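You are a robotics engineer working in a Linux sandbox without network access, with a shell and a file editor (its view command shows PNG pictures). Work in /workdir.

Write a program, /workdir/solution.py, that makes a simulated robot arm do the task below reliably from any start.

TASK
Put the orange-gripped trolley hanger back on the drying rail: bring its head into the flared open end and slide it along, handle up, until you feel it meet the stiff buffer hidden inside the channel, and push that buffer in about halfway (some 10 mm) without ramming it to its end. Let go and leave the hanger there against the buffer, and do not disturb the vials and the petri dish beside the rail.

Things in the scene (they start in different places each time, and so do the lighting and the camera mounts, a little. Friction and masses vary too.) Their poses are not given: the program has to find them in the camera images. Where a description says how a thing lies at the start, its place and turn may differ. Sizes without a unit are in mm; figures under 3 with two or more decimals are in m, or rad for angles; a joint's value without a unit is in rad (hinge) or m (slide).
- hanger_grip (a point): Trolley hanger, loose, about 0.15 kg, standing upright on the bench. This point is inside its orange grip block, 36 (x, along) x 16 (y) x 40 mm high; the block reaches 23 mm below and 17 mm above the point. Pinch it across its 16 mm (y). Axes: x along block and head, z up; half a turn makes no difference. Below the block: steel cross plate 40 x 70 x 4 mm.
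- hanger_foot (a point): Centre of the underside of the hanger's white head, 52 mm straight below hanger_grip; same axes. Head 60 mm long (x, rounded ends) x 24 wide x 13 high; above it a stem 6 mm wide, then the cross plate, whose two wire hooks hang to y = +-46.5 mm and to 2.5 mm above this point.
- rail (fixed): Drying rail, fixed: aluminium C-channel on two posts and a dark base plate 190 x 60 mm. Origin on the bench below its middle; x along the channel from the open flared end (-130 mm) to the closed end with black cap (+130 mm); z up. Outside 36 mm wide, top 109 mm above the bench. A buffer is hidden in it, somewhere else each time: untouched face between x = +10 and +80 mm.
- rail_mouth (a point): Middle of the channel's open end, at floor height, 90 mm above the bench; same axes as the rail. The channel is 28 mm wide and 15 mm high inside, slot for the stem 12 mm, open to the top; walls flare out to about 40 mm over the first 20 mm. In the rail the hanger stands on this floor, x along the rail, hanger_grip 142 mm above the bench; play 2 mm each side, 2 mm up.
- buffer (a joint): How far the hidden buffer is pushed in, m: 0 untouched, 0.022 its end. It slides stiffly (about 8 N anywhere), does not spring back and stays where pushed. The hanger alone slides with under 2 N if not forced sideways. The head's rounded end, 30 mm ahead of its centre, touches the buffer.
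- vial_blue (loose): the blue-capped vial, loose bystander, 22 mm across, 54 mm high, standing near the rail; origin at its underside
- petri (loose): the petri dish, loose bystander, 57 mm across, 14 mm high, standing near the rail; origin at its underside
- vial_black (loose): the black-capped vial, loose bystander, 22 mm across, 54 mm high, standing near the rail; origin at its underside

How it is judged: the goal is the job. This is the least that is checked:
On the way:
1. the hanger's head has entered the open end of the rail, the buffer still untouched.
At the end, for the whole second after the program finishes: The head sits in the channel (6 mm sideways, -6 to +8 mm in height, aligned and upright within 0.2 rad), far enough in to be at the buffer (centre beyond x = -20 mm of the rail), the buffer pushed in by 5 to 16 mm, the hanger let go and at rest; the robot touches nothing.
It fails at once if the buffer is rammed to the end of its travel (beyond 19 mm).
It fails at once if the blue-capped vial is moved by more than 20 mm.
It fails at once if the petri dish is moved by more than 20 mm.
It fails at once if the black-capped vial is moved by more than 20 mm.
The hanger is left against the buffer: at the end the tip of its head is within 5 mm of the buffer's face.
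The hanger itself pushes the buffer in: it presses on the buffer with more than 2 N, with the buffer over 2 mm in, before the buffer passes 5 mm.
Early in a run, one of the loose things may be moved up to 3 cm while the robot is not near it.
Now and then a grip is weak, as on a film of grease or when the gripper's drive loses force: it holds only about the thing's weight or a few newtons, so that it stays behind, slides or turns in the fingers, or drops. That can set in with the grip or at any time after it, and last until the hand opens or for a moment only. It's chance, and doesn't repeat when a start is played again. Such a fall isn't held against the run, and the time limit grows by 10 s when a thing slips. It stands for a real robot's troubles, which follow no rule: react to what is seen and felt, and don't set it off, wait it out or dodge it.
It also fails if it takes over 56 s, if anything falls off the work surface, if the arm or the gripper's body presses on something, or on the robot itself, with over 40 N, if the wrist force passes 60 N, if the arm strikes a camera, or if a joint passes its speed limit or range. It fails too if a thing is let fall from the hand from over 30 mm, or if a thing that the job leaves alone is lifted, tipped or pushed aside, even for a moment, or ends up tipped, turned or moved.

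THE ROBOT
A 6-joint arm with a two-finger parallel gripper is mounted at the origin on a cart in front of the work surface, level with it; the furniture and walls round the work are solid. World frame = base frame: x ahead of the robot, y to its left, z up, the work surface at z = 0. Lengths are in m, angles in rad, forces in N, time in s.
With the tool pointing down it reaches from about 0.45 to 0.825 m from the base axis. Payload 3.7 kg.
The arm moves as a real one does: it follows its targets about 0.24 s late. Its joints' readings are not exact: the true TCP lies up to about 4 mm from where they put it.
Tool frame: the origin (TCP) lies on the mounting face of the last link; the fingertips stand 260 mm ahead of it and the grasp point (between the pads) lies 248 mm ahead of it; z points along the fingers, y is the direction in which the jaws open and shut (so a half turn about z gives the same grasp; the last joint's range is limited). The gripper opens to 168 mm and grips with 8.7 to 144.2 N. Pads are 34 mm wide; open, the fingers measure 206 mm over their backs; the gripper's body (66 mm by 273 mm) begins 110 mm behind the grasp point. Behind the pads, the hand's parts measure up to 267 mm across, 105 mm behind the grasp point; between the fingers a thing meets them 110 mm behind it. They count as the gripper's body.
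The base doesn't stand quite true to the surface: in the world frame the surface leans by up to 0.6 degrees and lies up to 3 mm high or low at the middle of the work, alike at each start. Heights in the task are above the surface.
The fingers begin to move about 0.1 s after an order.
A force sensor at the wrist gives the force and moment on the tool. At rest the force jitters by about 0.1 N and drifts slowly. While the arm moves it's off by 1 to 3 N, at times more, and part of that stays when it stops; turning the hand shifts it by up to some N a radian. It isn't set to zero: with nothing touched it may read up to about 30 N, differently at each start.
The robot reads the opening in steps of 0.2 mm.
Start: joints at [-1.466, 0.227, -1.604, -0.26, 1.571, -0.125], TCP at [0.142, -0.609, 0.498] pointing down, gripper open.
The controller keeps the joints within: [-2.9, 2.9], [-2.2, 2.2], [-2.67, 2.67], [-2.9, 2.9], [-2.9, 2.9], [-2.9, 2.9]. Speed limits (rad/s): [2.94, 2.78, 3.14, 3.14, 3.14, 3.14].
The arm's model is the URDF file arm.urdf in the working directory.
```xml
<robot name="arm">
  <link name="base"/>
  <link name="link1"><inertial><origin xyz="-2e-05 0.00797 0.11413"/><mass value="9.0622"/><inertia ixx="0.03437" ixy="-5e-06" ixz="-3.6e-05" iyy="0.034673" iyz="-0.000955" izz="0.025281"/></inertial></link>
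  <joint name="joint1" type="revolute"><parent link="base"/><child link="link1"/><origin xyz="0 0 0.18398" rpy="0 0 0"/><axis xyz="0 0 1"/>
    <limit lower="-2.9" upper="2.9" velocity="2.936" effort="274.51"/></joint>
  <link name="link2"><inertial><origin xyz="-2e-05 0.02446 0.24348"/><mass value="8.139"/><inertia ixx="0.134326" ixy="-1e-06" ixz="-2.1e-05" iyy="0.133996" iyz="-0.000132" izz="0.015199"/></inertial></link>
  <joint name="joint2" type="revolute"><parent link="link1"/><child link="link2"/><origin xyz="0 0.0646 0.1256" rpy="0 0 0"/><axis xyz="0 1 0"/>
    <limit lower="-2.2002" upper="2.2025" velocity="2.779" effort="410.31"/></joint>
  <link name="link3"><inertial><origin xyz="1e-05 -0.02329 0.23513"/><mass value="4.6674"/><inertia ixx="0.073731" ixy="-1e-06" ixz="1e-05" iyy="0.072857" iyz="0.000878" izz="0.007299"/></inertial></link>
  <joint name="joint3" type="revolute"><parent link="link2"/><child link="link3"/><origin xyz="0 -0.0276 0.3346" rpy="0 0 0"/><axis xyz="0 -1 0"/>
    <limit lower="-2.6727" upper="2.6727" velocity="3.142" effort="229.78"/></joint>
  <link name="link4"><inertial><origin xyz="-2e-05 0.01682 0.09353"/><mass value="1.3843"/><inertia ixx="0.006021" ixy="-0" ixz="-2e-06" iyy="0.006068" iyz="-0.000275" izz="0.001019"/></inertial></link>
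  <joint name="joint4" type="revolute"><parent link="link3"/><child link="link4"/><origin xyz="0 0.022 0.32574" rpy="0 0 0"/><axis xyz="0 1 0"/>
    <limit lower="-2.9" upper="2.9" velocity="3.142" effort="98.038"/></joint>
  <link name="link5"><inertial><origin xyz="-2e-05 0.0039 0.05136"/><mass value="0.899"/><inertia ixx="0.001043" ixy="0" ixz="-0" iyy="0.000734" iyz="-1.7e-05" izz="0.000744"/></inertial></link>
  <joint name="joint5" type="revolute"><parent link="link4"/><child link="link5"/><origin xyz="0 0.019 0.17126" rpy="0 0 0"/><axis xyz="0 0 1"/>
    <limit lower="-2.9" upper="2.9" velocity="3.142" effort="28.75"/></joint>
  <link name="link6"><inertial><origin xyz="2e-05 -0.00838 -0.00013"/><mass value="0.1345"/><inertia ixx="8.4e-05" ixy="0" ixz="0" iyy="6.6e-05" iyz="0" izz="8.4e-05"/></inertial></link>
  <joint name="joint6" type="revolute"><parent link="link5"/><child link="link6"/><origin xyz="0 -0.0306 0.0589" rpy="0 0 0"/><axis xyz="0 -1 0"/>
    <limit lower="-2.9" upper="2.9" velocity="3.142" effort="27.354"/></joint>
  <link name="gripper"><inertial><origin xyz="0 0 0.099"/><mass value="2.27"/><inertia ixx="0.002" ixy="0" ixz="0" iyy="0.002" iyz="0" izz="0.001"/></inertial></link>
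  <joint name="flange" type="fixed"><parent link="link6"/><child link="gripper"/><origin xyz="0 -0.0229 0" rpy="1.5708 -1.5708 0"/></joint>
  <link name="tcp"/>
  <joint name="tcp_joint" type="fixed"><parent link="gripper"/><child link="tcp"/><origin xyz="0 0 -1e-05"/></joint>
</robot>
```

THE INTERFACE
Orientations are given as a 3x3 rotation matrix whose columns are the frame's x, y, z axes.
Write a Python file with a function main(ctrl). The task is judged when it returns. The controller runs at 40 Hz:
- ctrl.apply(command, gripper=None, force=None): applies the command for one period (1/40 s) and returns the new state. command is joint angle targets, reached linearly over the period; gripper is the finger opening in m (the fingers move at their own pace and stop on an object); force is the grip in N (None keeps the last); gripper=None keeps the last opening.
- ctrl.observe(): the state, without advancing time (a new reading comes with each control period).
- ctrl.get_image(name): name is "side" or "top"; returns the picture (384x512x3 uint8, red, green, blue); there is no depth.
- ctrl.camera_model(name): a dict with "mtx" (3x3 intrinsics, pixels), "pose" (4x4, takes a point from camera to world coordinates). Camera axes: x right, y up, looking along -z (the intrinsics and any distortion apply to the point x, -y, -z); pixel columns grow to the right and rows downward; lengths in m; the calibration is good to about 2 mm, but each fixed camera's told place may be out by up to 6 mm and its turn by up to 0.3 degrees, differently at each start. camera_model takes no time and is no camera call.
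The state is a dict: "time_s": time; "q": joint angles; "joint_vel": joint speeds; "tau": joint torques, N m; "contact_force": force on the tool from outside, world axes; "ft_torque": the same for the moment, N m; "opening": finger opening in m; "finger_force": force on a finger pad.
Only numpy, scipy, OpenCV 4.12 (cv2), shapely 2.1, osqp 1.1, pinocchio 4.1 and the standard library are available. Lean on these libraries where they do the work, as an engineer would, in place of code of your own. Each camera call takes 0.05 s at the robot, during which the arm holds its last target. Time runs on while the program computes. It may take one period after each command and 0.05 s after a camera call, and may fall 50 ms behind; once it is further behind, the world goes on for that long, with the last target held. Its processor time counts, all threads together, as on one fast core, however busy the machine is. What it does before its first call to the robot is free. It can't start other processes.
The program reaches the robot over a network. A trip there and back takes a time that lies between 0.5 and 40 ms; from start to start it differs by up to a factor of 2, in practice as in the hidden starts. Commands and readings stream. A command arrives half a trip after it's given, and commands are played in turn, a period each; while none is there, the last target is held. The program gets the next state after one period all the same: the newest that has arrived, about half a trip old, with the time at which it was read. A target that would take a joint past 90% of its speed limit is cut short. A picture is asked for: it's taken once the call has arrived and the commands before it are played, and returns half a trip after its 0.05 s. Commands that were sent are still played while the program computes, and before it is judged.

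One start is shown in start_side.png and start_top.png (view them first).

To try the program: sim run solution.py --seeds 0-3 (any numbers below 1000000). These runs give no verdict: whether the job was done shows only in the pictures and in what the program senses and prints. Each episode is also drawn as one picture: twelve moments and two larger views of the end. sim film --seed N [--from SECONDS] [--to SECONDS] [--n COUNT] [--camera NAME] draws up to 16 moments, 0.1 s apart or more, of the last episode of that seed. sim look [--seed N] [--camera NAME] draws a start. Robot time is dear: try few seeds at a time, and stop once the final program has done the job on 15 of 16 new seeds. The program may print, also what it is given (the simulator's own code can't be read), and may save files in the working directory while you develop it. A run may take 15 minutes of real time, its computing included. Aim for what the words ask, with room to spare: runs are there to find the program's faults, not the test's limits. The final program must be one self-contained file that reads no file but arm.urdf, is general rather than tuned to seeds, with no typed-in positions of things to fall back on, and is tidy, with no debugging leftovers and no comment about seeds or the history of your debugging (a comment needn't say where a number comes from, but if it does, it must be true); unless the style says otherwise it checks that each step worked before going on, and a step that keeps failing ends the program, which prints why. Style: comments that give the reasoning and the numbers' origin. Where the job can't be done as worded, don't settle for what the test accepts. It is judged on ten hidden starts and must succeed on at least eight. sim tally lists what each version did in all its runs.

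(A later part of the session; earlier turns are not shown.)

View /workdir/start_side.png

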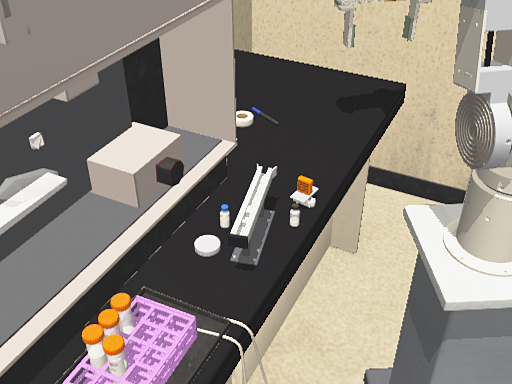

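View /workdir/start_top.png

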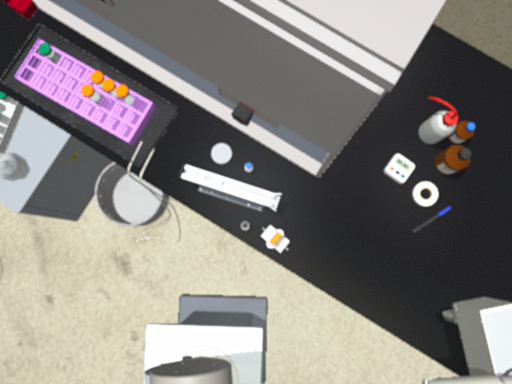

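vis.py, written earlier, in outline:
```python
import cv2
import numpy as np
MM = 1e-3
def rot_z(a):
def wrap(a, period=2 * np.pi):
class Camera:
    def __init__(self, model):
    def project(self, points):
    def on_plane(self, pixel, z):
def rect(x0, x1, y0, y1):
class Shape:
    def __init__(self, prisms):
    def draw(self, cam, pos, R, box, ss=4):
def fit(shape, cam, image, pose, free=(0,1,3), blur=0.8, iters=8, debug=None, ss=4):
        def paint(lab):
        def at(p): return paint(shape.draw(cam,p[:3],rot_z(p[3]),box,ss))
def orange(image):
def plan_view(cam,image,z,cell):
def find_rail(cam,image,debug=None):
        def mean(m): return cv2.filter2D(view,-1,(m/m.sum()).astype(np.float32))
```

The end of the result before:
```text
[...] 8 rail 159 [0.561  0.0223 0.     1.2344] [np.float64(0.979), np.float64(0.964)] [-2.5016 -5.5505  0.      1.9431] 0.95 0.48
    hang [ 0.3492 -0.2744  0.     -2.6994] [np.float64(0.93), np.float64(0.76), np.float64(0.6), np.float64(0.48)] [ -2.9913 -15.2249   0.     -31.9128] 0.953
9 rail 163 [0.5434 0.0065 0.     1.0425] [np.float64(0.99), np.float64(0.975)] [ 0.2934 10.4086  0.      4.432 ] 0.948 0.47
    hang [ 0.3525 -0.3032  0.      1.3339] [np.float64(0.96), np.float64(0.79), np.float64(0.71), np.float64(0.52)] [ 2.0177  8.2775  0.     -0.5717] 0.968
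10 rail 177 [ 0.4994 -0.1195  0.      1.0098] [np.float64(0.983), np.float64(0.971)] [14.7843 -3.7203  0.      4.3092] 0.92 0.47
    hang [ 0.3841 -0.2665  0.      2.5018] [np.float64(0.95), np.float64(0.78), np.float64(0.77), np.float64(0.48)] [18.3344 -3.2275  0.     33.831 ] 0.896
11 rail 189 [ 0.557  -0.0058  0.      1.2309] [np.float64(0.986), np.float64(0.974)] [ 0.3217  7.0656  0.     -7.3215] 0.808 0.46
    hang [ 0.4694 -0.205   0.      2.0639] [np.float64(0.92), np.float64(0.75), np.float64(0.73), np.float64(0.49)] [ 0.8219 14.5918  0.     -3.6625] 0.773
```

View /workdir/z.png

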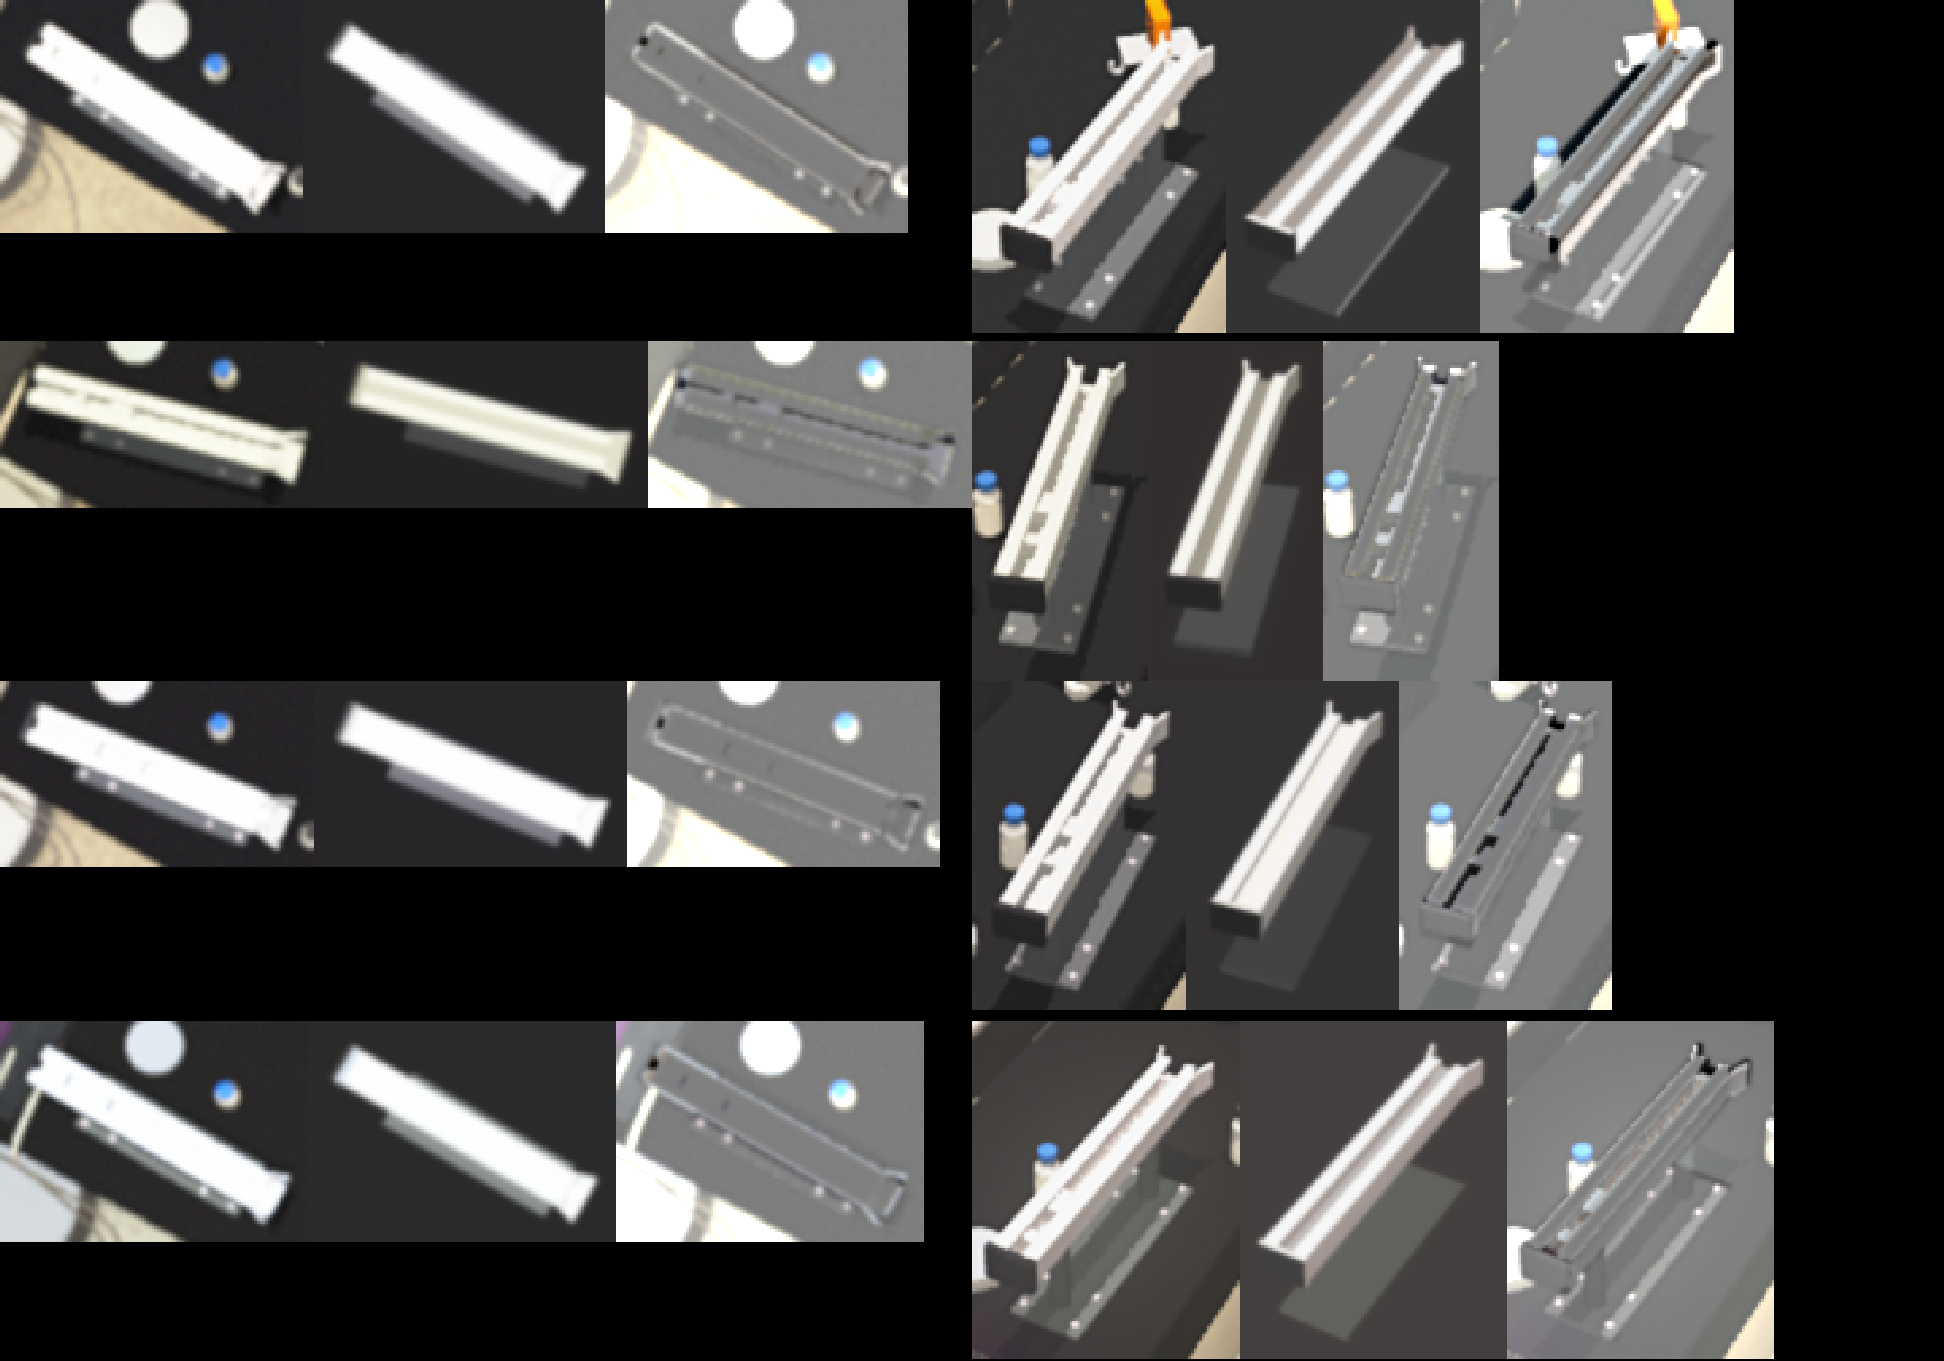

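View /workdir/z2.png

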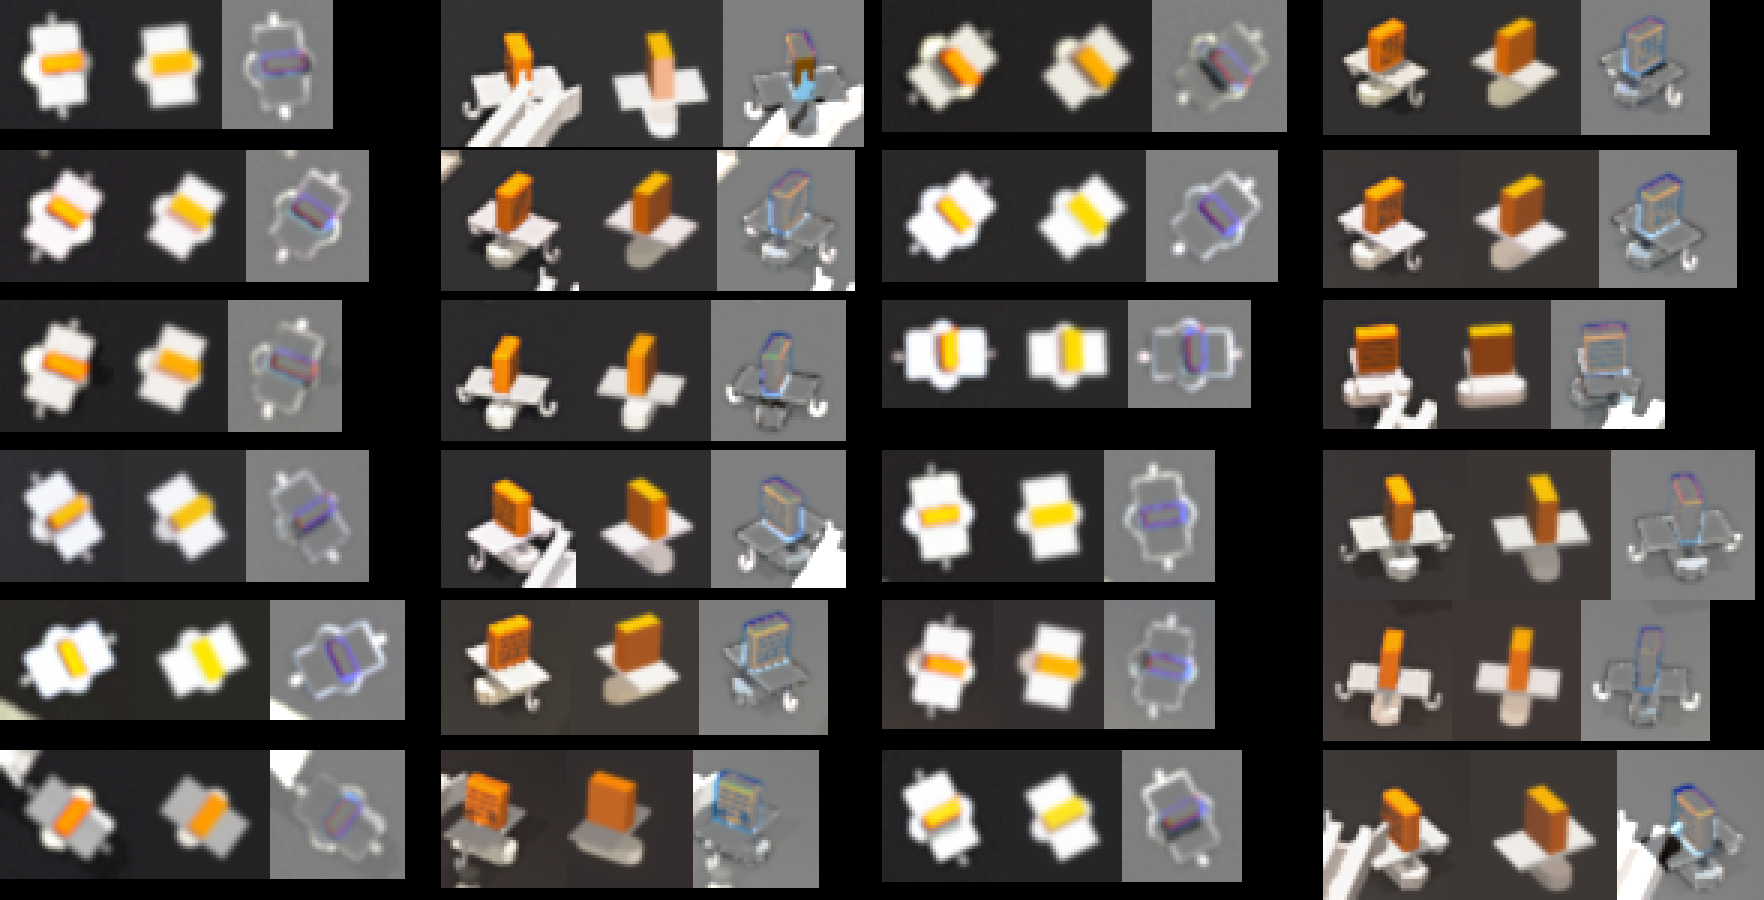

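```bash
cd /workdir; cat > m.py <<'E'
from vis import *
import pickle
L=[]
for k in (1,2,3,4,7,8,9,10):
    d=pickle.load(open('data/c%02d.pkl'%k,'rb'));T,S=Camera(d['top_m']),Camera(d['side_m'])
    b,r=find_rail(T,d['top'][0]);p=max(r,key=lambda r:r[1])[0]
    s=fit(RAIL,S,d['side'][0],p,blur=.3,iters=12)[0]
    for C,n,q in((S,'side',s),(T,'top',p)):
        W=lambda v:C.project(np.array(v)*MM@rot_z(q[3]).T+q[:3])
        c=W([-115,0,98]).astype(int)-20
        im=cv2.resize(np.mean(d[n],0).astype('uint8')[c[1]:c[1]+40,c[0]:c[0]+40,::-1],None,fx=12,fy=12,interpolation=cv2.INTER_CUBIC)
        for v,col in [([x,y,109],(0,0,255)) for x in (-130,-110) for y in (-18,-6,6,18)]+[([-130,y,90],(255,0,0)) for y in (-20,0,20)]:
            cv2.circle(im,tuple(((W(v)-c+.5)*12).astype(int)),3,col,-1)
        L.append(im)
cv2.imwrite('z.png',np.vstack([np.hstack(L[i:i+4]) for i in range(0,16,4)]))
E
python m.py
```

View /workdir/z.png

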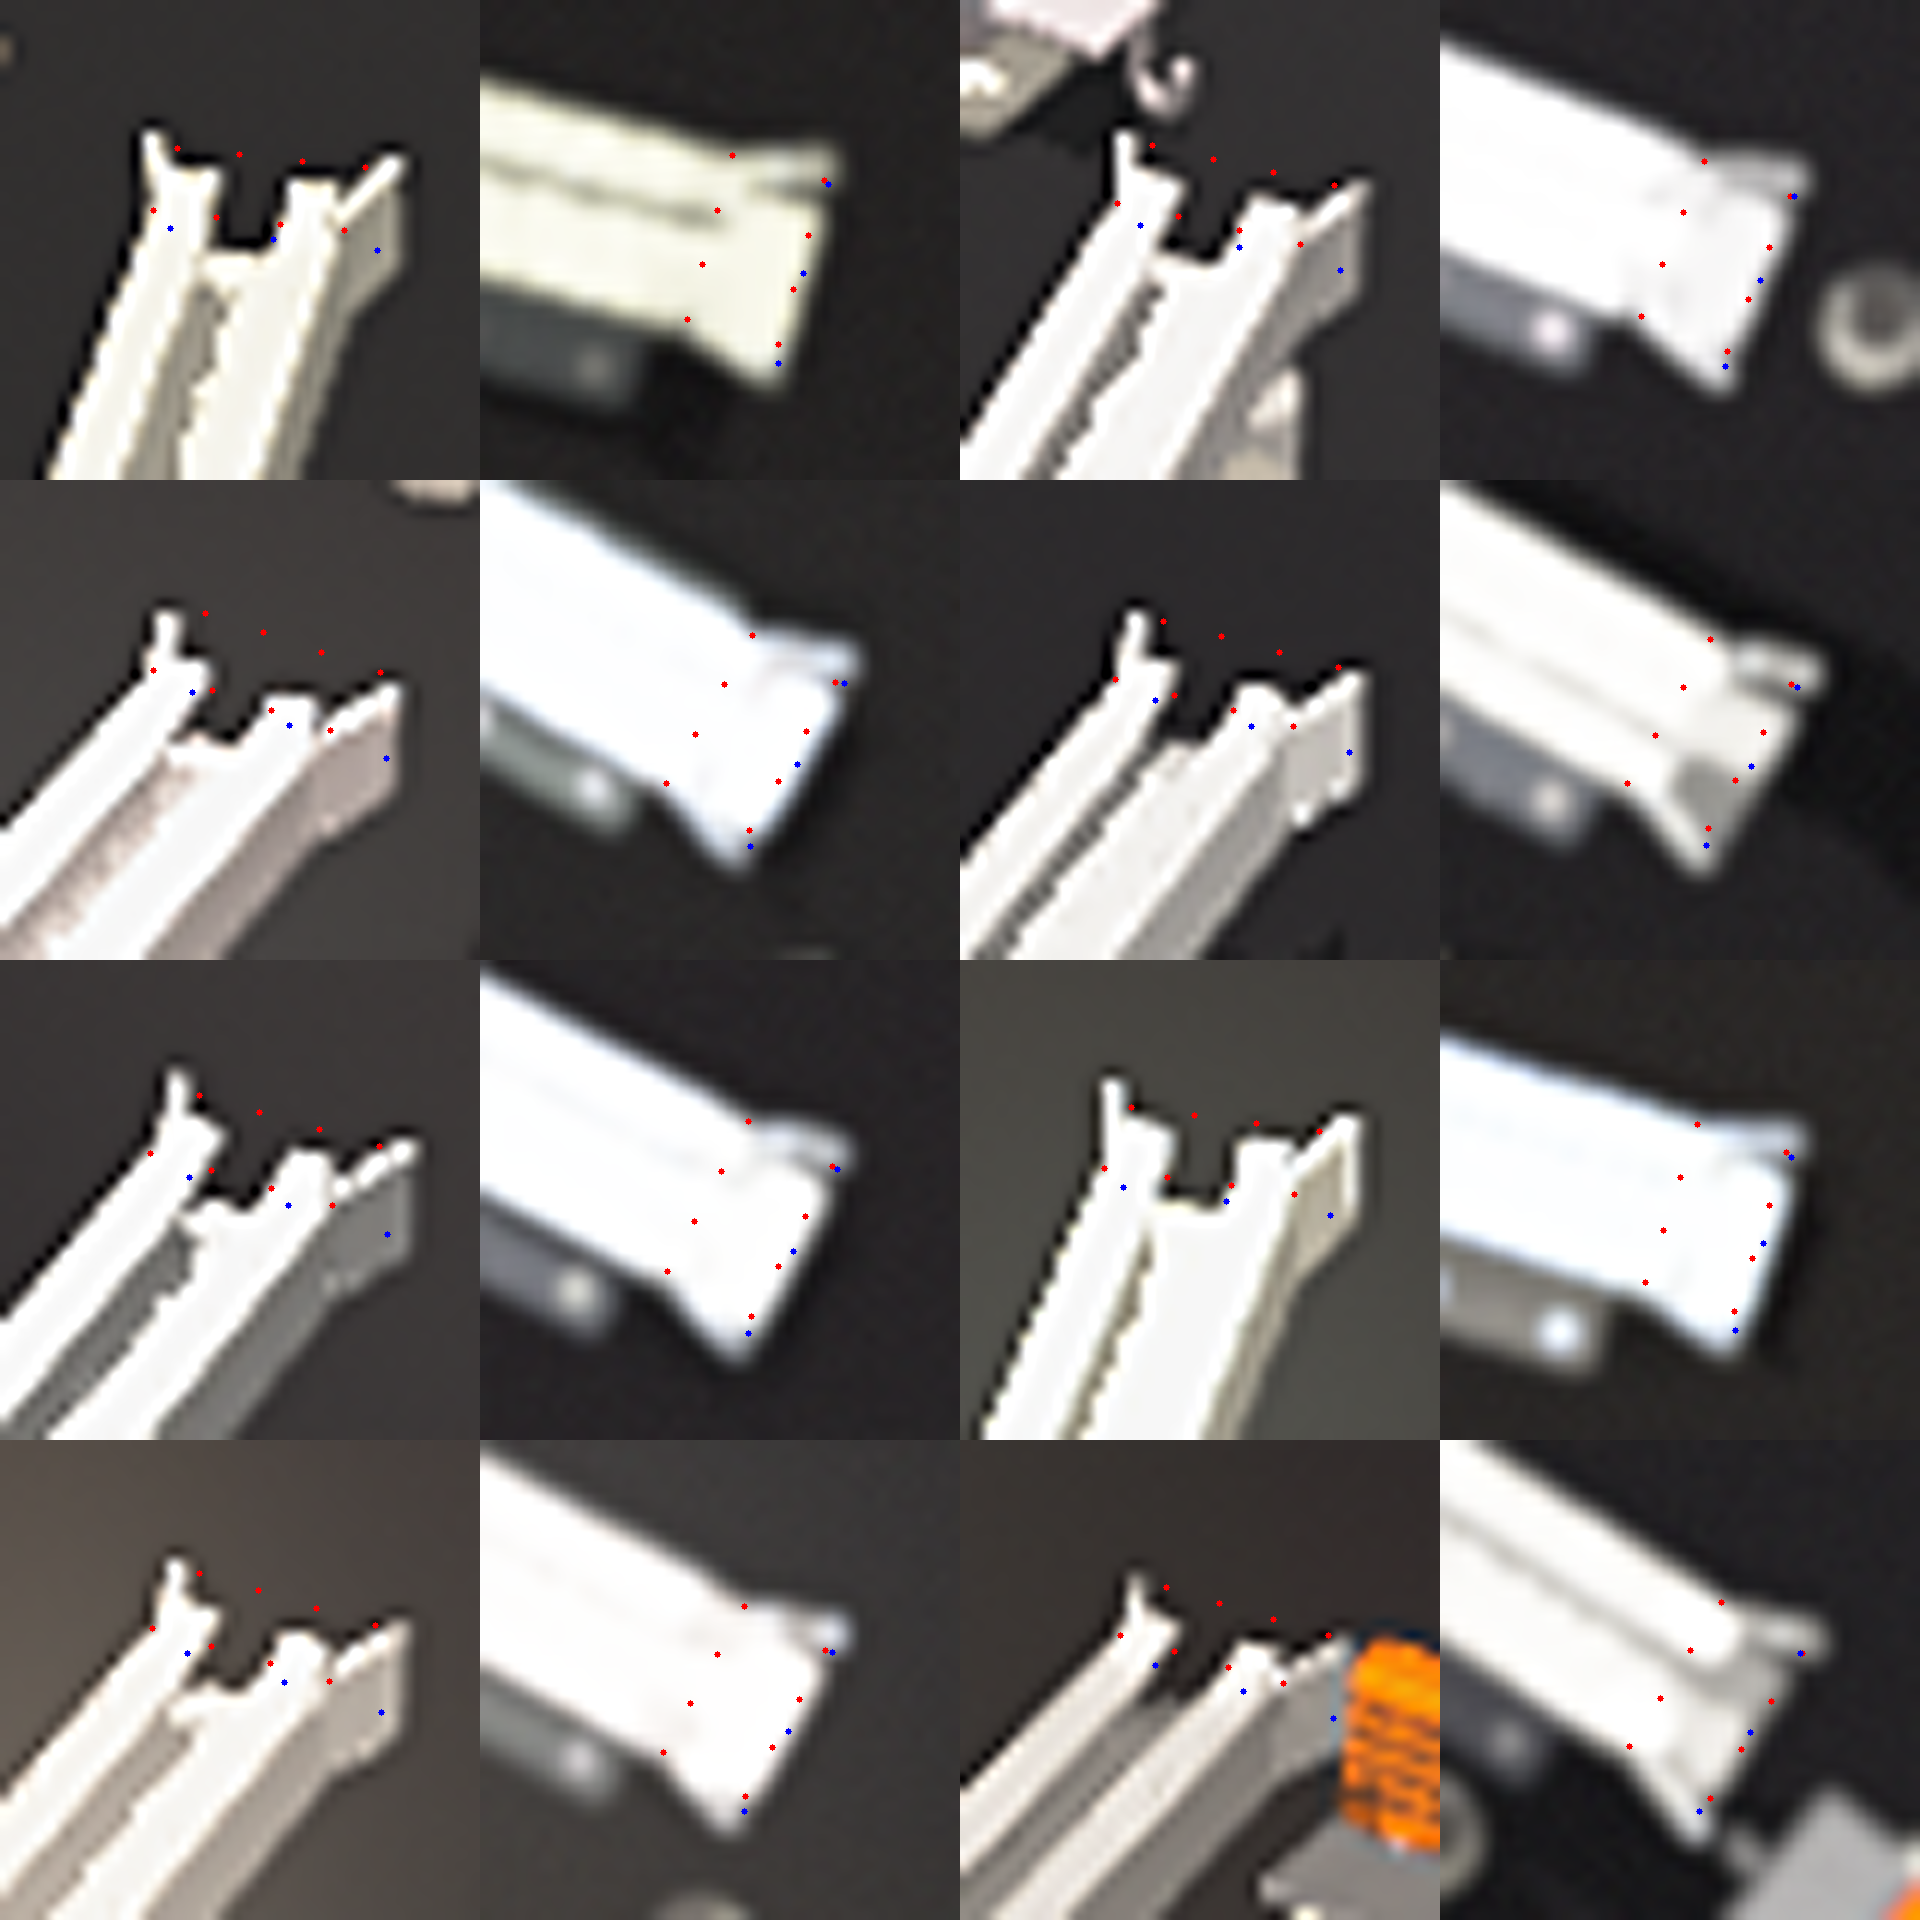

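```bash
cd /workdir; cat vis.py > exp1.py; cat >> exp1.py <<'E'

import pinocchio as pin, pickle
DT=0.025
DOWN=np.diag([1.,-1,-1])
class Arm:
    def __init__(s,ctrl):
        s.c=ctrl;s.m=pin.buildModelFromUrdf('arm.urdf');s.d=s.m.createData();s.f=s.m.getFrameId('tcp')
        s.s=ctrl.observe();s.q=np.array(s.s['q']);s.t=s.fk(s.q);s.log=[];s.tag=''
    def fk(s,q):
        pin.framesForwardKinematics(s.m,s.d,np.array(q));M=s.d.oMf[s.f]
        return np.r_[M.translation+.248*M.rotation[:,2],np.arctan2(M.rotation[1,0],M.rotation[0,0])]
    def ik(s,p,q):
        R=rot_z(p[3])@DOWN;t=p[:3]-.248*R[:,2];q=q.copy()
        for _ in range(20):
            J=pin.computeFrameJacobian(s.m,s.d,q,s.f,pin.LOCAL_WORLD_ALIGNED);M=pin.updateFramePlacement(s.m,s.d,s.f)
            e=np.r_[t-M.translation,pin.log3(R@M.rotation.T)]
            if abs(e).max()<1e-6:break
            q+=np.linalg.solve(J,e)
        return q
    def step(s,p,**k):
        s.t=np.array(p);s.q=s.ik(s.t,s.q);s.s=s.c.apply(s.q,**k);s.log.append((s.tag,s.t.copy(),s.fk(s.s['q']),s.s))
    def move(s,p,T,**k):
        a=s.t.copy();n=int(T/DT)
        for i in range(1,n+1):
            u=i/n;s.step(a+(np.array(p)-a)*u**3*(10-15*u+6*u*u),**k)
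    def wait(s,T,**k): s.move(s.t,T,**k)
    def F(s): return np.array(s.s['contact_force'])
def main(ctrl):
    T,S=Camera(ctrl.camera_model('top')),Camera(ctrl.camera_model('side'))
    it,is_=ctrl.get_image('top'),ctrl.get_image('side')
    p=max(find_rail(T,it)[1],key=lambda r:r[1])[0];ps=fit(RAIL,S,is_,p,blur=.3,iters=12)[0];rail=(p+ps)/2
    h=find_hanger(T,it)[0][0];h=(h+fit(HANGER,S,is_,h,blur=.3,iters=12)[0])/2
    a=Arm(ctrl);print(a.t,rail,h);ims=[]
    def snap(): ims.append((a.tag,a.fk(a.s['q']),ctrl.get_image('top'),ctrl.get_image('side')))
    try:
        yr=a.t[3]+wrap(rail[3]-a.t[3]-.9,np.pi)+.9;yh=yr+wrap(h[3]-yr,np.pi);print(yr,yh)
        a.tag='hover';a.move([*h[:2],.13,yh],2,gripper=.05);a.wait(.5);snap()
        a.tag='down';a.move([*h[:2],.054,yh],1);a.wait(.5);snap()
        a.tag='grip';a.wait(1,gripper=0.,force=70);snap()
        a.tag='lift';a.move([*h[:2],.145,yh],1);a.wait(.5);snap()
        R=rot_z(rail[3]);W=lambda x,y,z:np.r_[rail[:3]+R@np.array([x,y,z])*MM,yr]
        a.tag='carry';v=W(-185,0,145);v[:2]+=np.array([-.872,.49])*.04;a.move(v,1.5);a.move(W(-180,0,144),.7);a.wait(.7);snap();print(a.q)
        F0=a.F();loc=np.array([-180,0,144.]);a.tag='enter'
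        def slide(x1,v,stop):
            while loc[0]<x1:
                f=(a.F()-F0)@R
                if abs(f).max()>stop: print('stop',loc,f);return
                loc[0]+=v*DT;loc[1:]+=np.sign(f[1:])*np.maximum(abs(f[1:])-2,0)*.5*DT
                a.step(W(*loc))
        slide(-70,15,20);a.wait(.7);snap();print(loc)
        for ax in (1,2):
            for sg in (1,-1):
                a.tag='probe';l=loc.copy()
                for i in range(100):
                    l[ax]+=sg*3*DT;a.step(W(*l))
                    if ((a.F()-F0)@R)[ax]*-sg>5:break
                a.wait(.5);a.move(W(*loc),.4);a.wait(.4)
        a.tag='slide';slide(60,15,6);a.wait(.7);snap()
        a.tag='push';slide(loc[0]+7,8,25);a.wait(.7);snap()
        a.tag='open';a.wait(1,gripper=.05);snap();a.move(W(loc[0],loc[1],185),1);a.wait(.4);snap()
    finally:
        pickle.dump(dict(log=a.log,ims=ims,rail=rail,T=ctrl.camera_model('top'),S=ctrl.camera_model('side'),it=it,is_=is_,ps=ps,h=h),open('/workdir/e1.pkl','wb'))
E
sim run exp1.py --seeds 3 --film
cat > pl.py <<'E'
import cv2,numpy as np
def plot(t,rows,tags,name,W=1900,H=200):
    im=np.full((H*len(rows),W,3),255,np.uint8);X=((t-t[0])/(t[-1]-t[0])*(W-70)+60).astype(int)
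    for r,(lab,Y) in enumerate(rows):
        Y=np.array(Y,float).reshape(len(t),-1);lo,hi=Y.min(),Y.max()+1e-9
        st=10**np.floor(np.log10((hi-lo)/2));st*=(2 if (hi-lo)/st>10 else 1)
        y=lambda v:(r*H+H-12-(v-lo)/(hi-lo)*(H-24))
        for g in np.arange(np.ceil(lo/st)*st,hi,st):
            cv2.line(im,(60,int(y(g))),(W,int(y(g))),(225,)*3);cv2.putText(im,'%.3g'%g,(2,int(y(g))+4),0,.4,(0,0,0))
        for j in range(Y.shape[1]): cv2.polylines(im,[np.c_[X,y(Y[:,j])].astype(np.int32)],0,[(0,0,255),(0,160,0),(255,0,0),(0,0,0)][j])
        cv2.putText(im,lab,(70,r*H+28),0,.6,(0,0,0))
    for s in range(int(t[0])+1,int(t[-1])+1): cv2.putText(im,str(s),(int(np.interp(s,t,X)),len(im)-2),0,.4,(0,0,0))
    for i in range(len(t)):
        if i==0 or tags[i]!=tags[i-1]: cv2.line(im,(X[i],0),(X[i],len(im)),(180,)*3);cv2.putText(im,tags[i],(X[i],10+(i%3)*10),0,.4,(0,0,0))
    cv2.imwrite(name,im)
E
cat > p1.py <<'E'
from pl import *;from vis import *;import pickle
d=pickle.load(open('e1.pkl','rb'));L=d['log'];R=rot_z(d['rail'][3])
t=np.array([l[3]['time_s'] for l in L]);F=np.array([l[3]['contact_force'] for l in L]);M=np.array([l[3]['ft_torque'] for l in L])
c=(np.array([l[1][:3] for l in L])-d['rail'][:3])@R*1e3;m=(np.array([l[2][:3] for l in L])-d['rail'][:3])@R*1e3
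plot(t,[('F',(F-F[0])@R),('M',(M-M[0])@R),('x',np.c_[c[:,0],m[:,0]].clip(-200,100)),('y',np.c_[c[:,1],m[:,1]].clip(-7,7)),('z',np.c_[c[:,2],m[:,2]].clip(138,150)),('err',(m-c).clip(-5,5)),('open',[min(l[3]['opening']*1e3,20) for l in L]),('ff',[l[3]['finger_force'] for l in L])],[l[0] for l in L],'z.png')
S=Camera(d['S']);T=Camera(d['T']);o=[]
for tag,p,it,is_ in d['ims'][:9]:
    c=S.project(p[:3]).astype(int)-[40,45];o.append(cv2.resize(is_[c[1]:c[1]+80,c[0]:c[0]+80,::-1],None,fx=5,fy=5,interpolation=cv2.INTER_CUBIC))
o.append(cv2.resize(d['ims'][6][2][:384,60:444,::-1],(400,400)))
cv2.imwrite('z2.png',np.vstack([np.hstack(o[:5]),np.hstack(o[5:])]))
E
python p1.py; ls pics
```

View /workdir/z.png

View /workdir/z2.png

```text
seed 3: stopped at 4.28 s: the force at the wrist passed 60 N (4.28 s, 0.58 s of it while the program computed)
  peaks (forces smoothed over 0.04 s; joint_speed as a share of its limit): {'wrist_N': 61.41, 'joint_speed': 0.46}
  printed:
    [ 0.14233188 -0.60810835  0.24948031 -1.34100639] [ 0.52363299 -0.01343556  0.          1.17482354] [ 0.50729568 -0.32457564  0.          0.98106931]
    -1.9667691120444153 -2.1605233435326343
seed 3 drawn, picture: /workdir/pics/film_13_3.png
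1 run
film_13_3.png
look_1.png
look_2.png
Traceback (most recent call last):
  File "/workdir/p1.py", line 2, in <module>
    d=pickle.load(open('e1.pkl','rb'));L=d['log'];R=rot_z(d['rail'][3])
                  ~~~~^^^^^^^^^^^^^^^
FileNotFoundError: [Errno 2] No such file or directory: 'e1.pkl'
```

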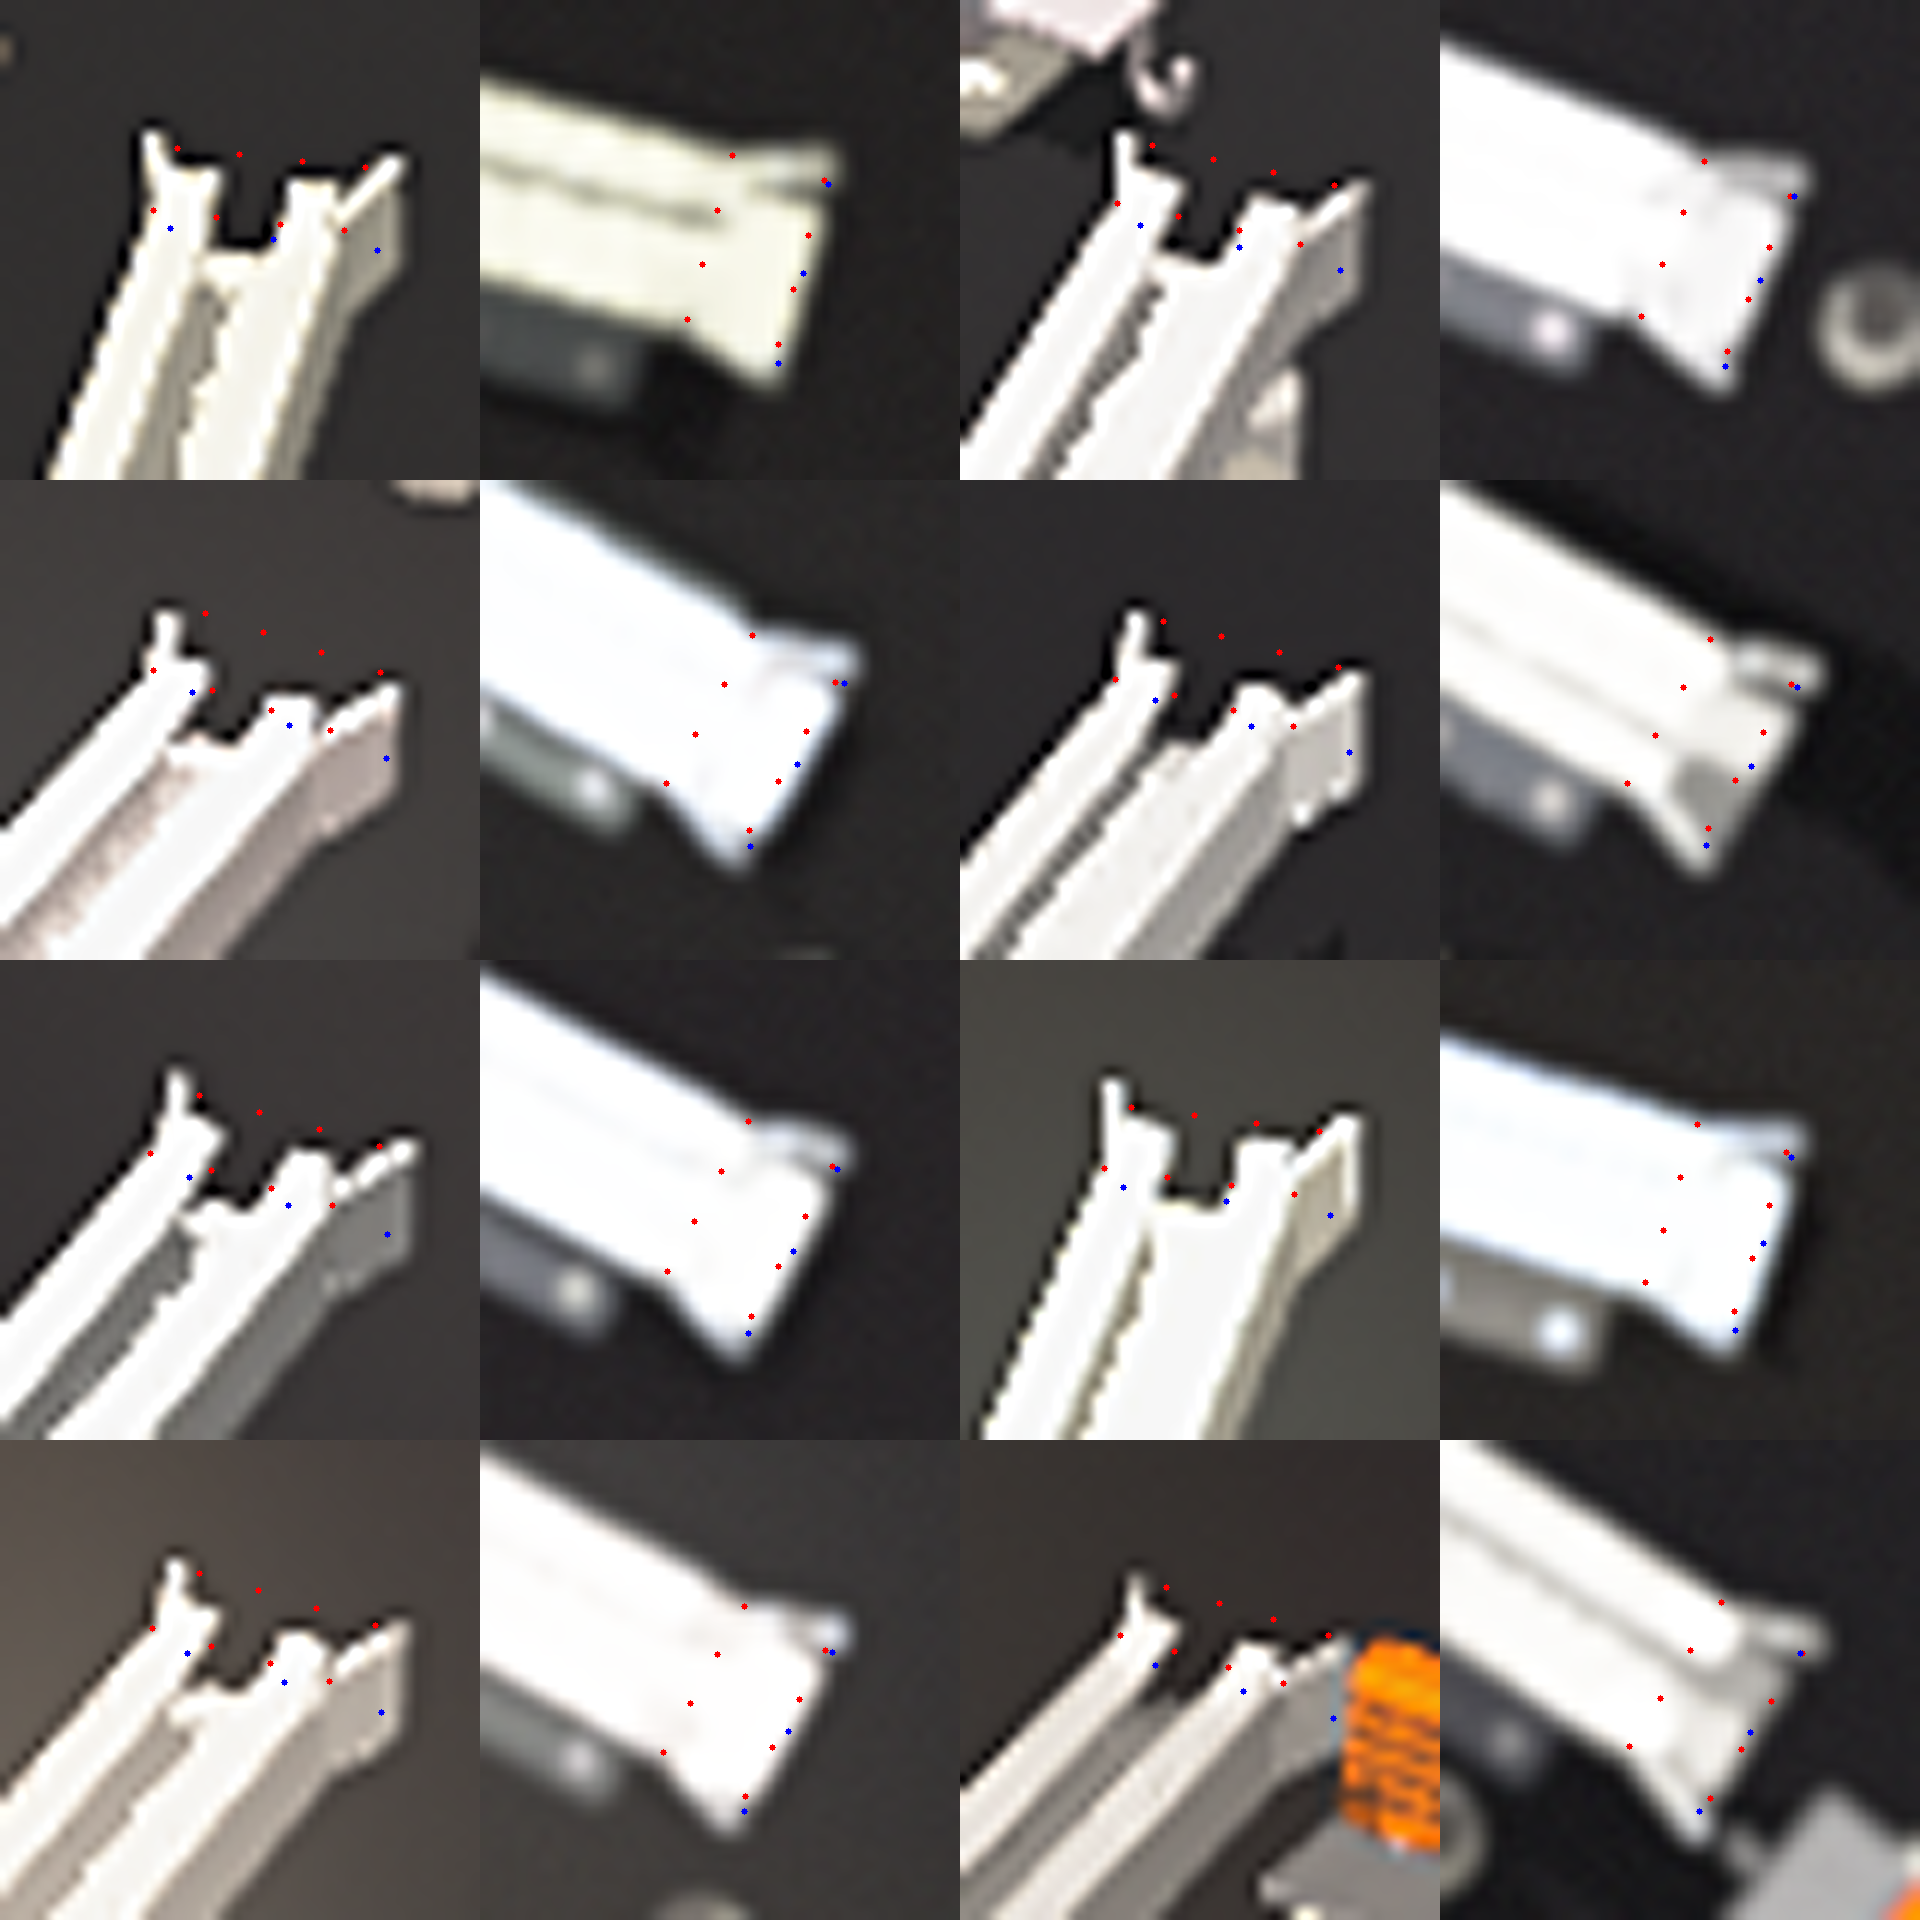

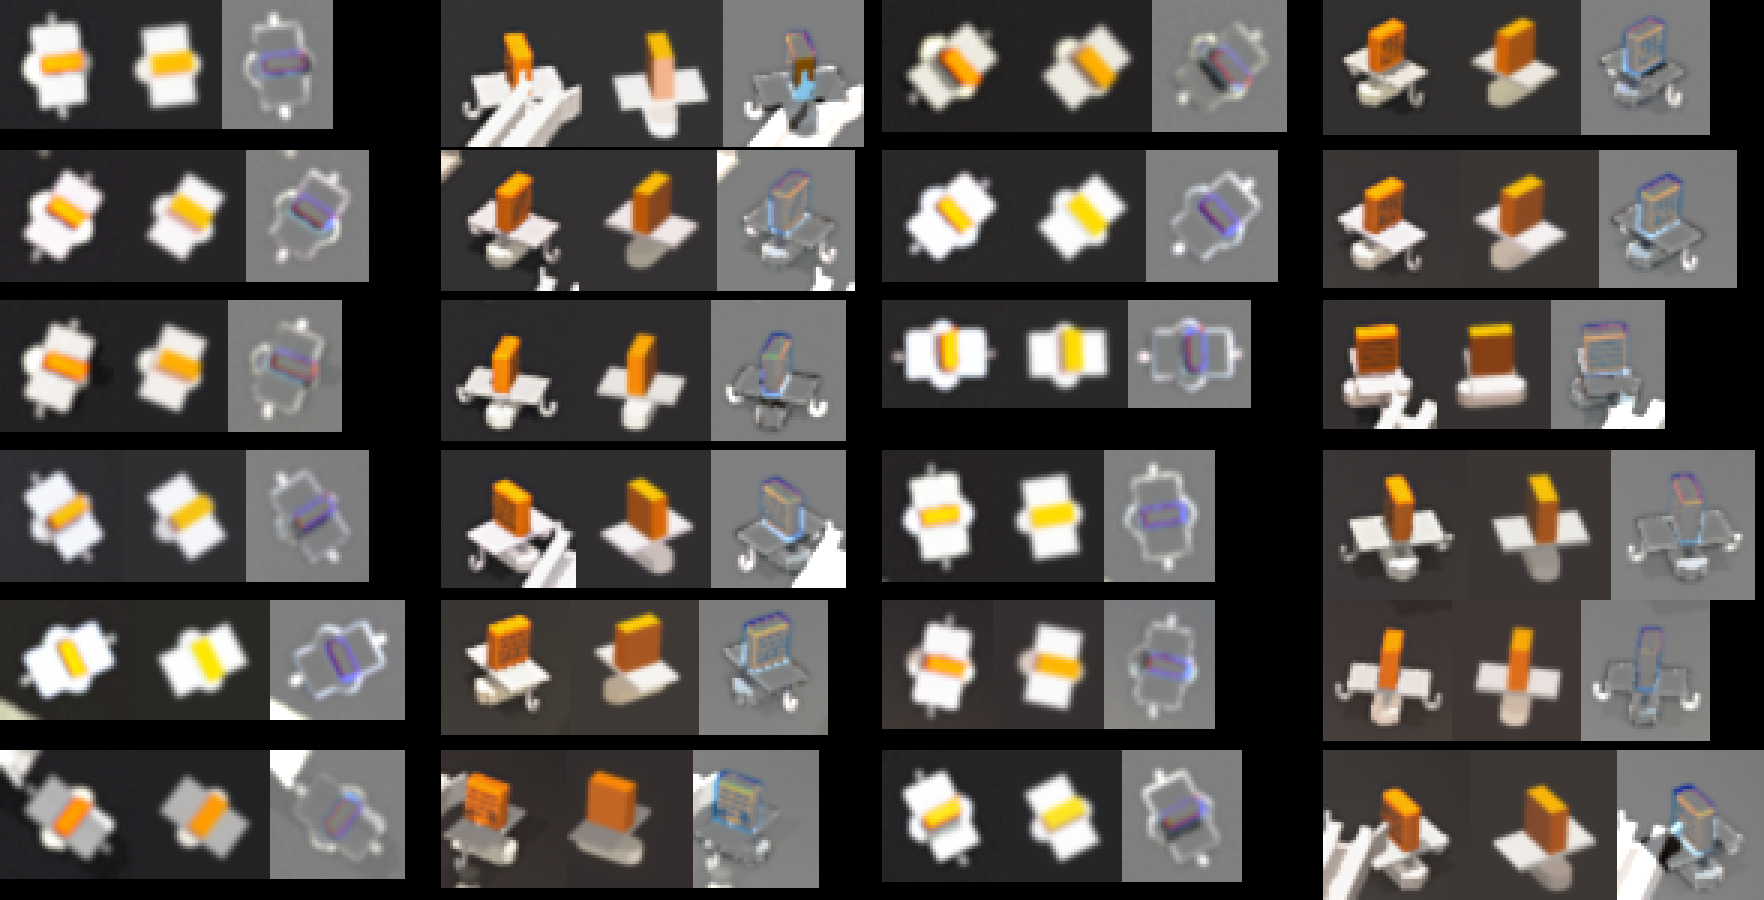

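View /workdir/pics/film_13_3.png

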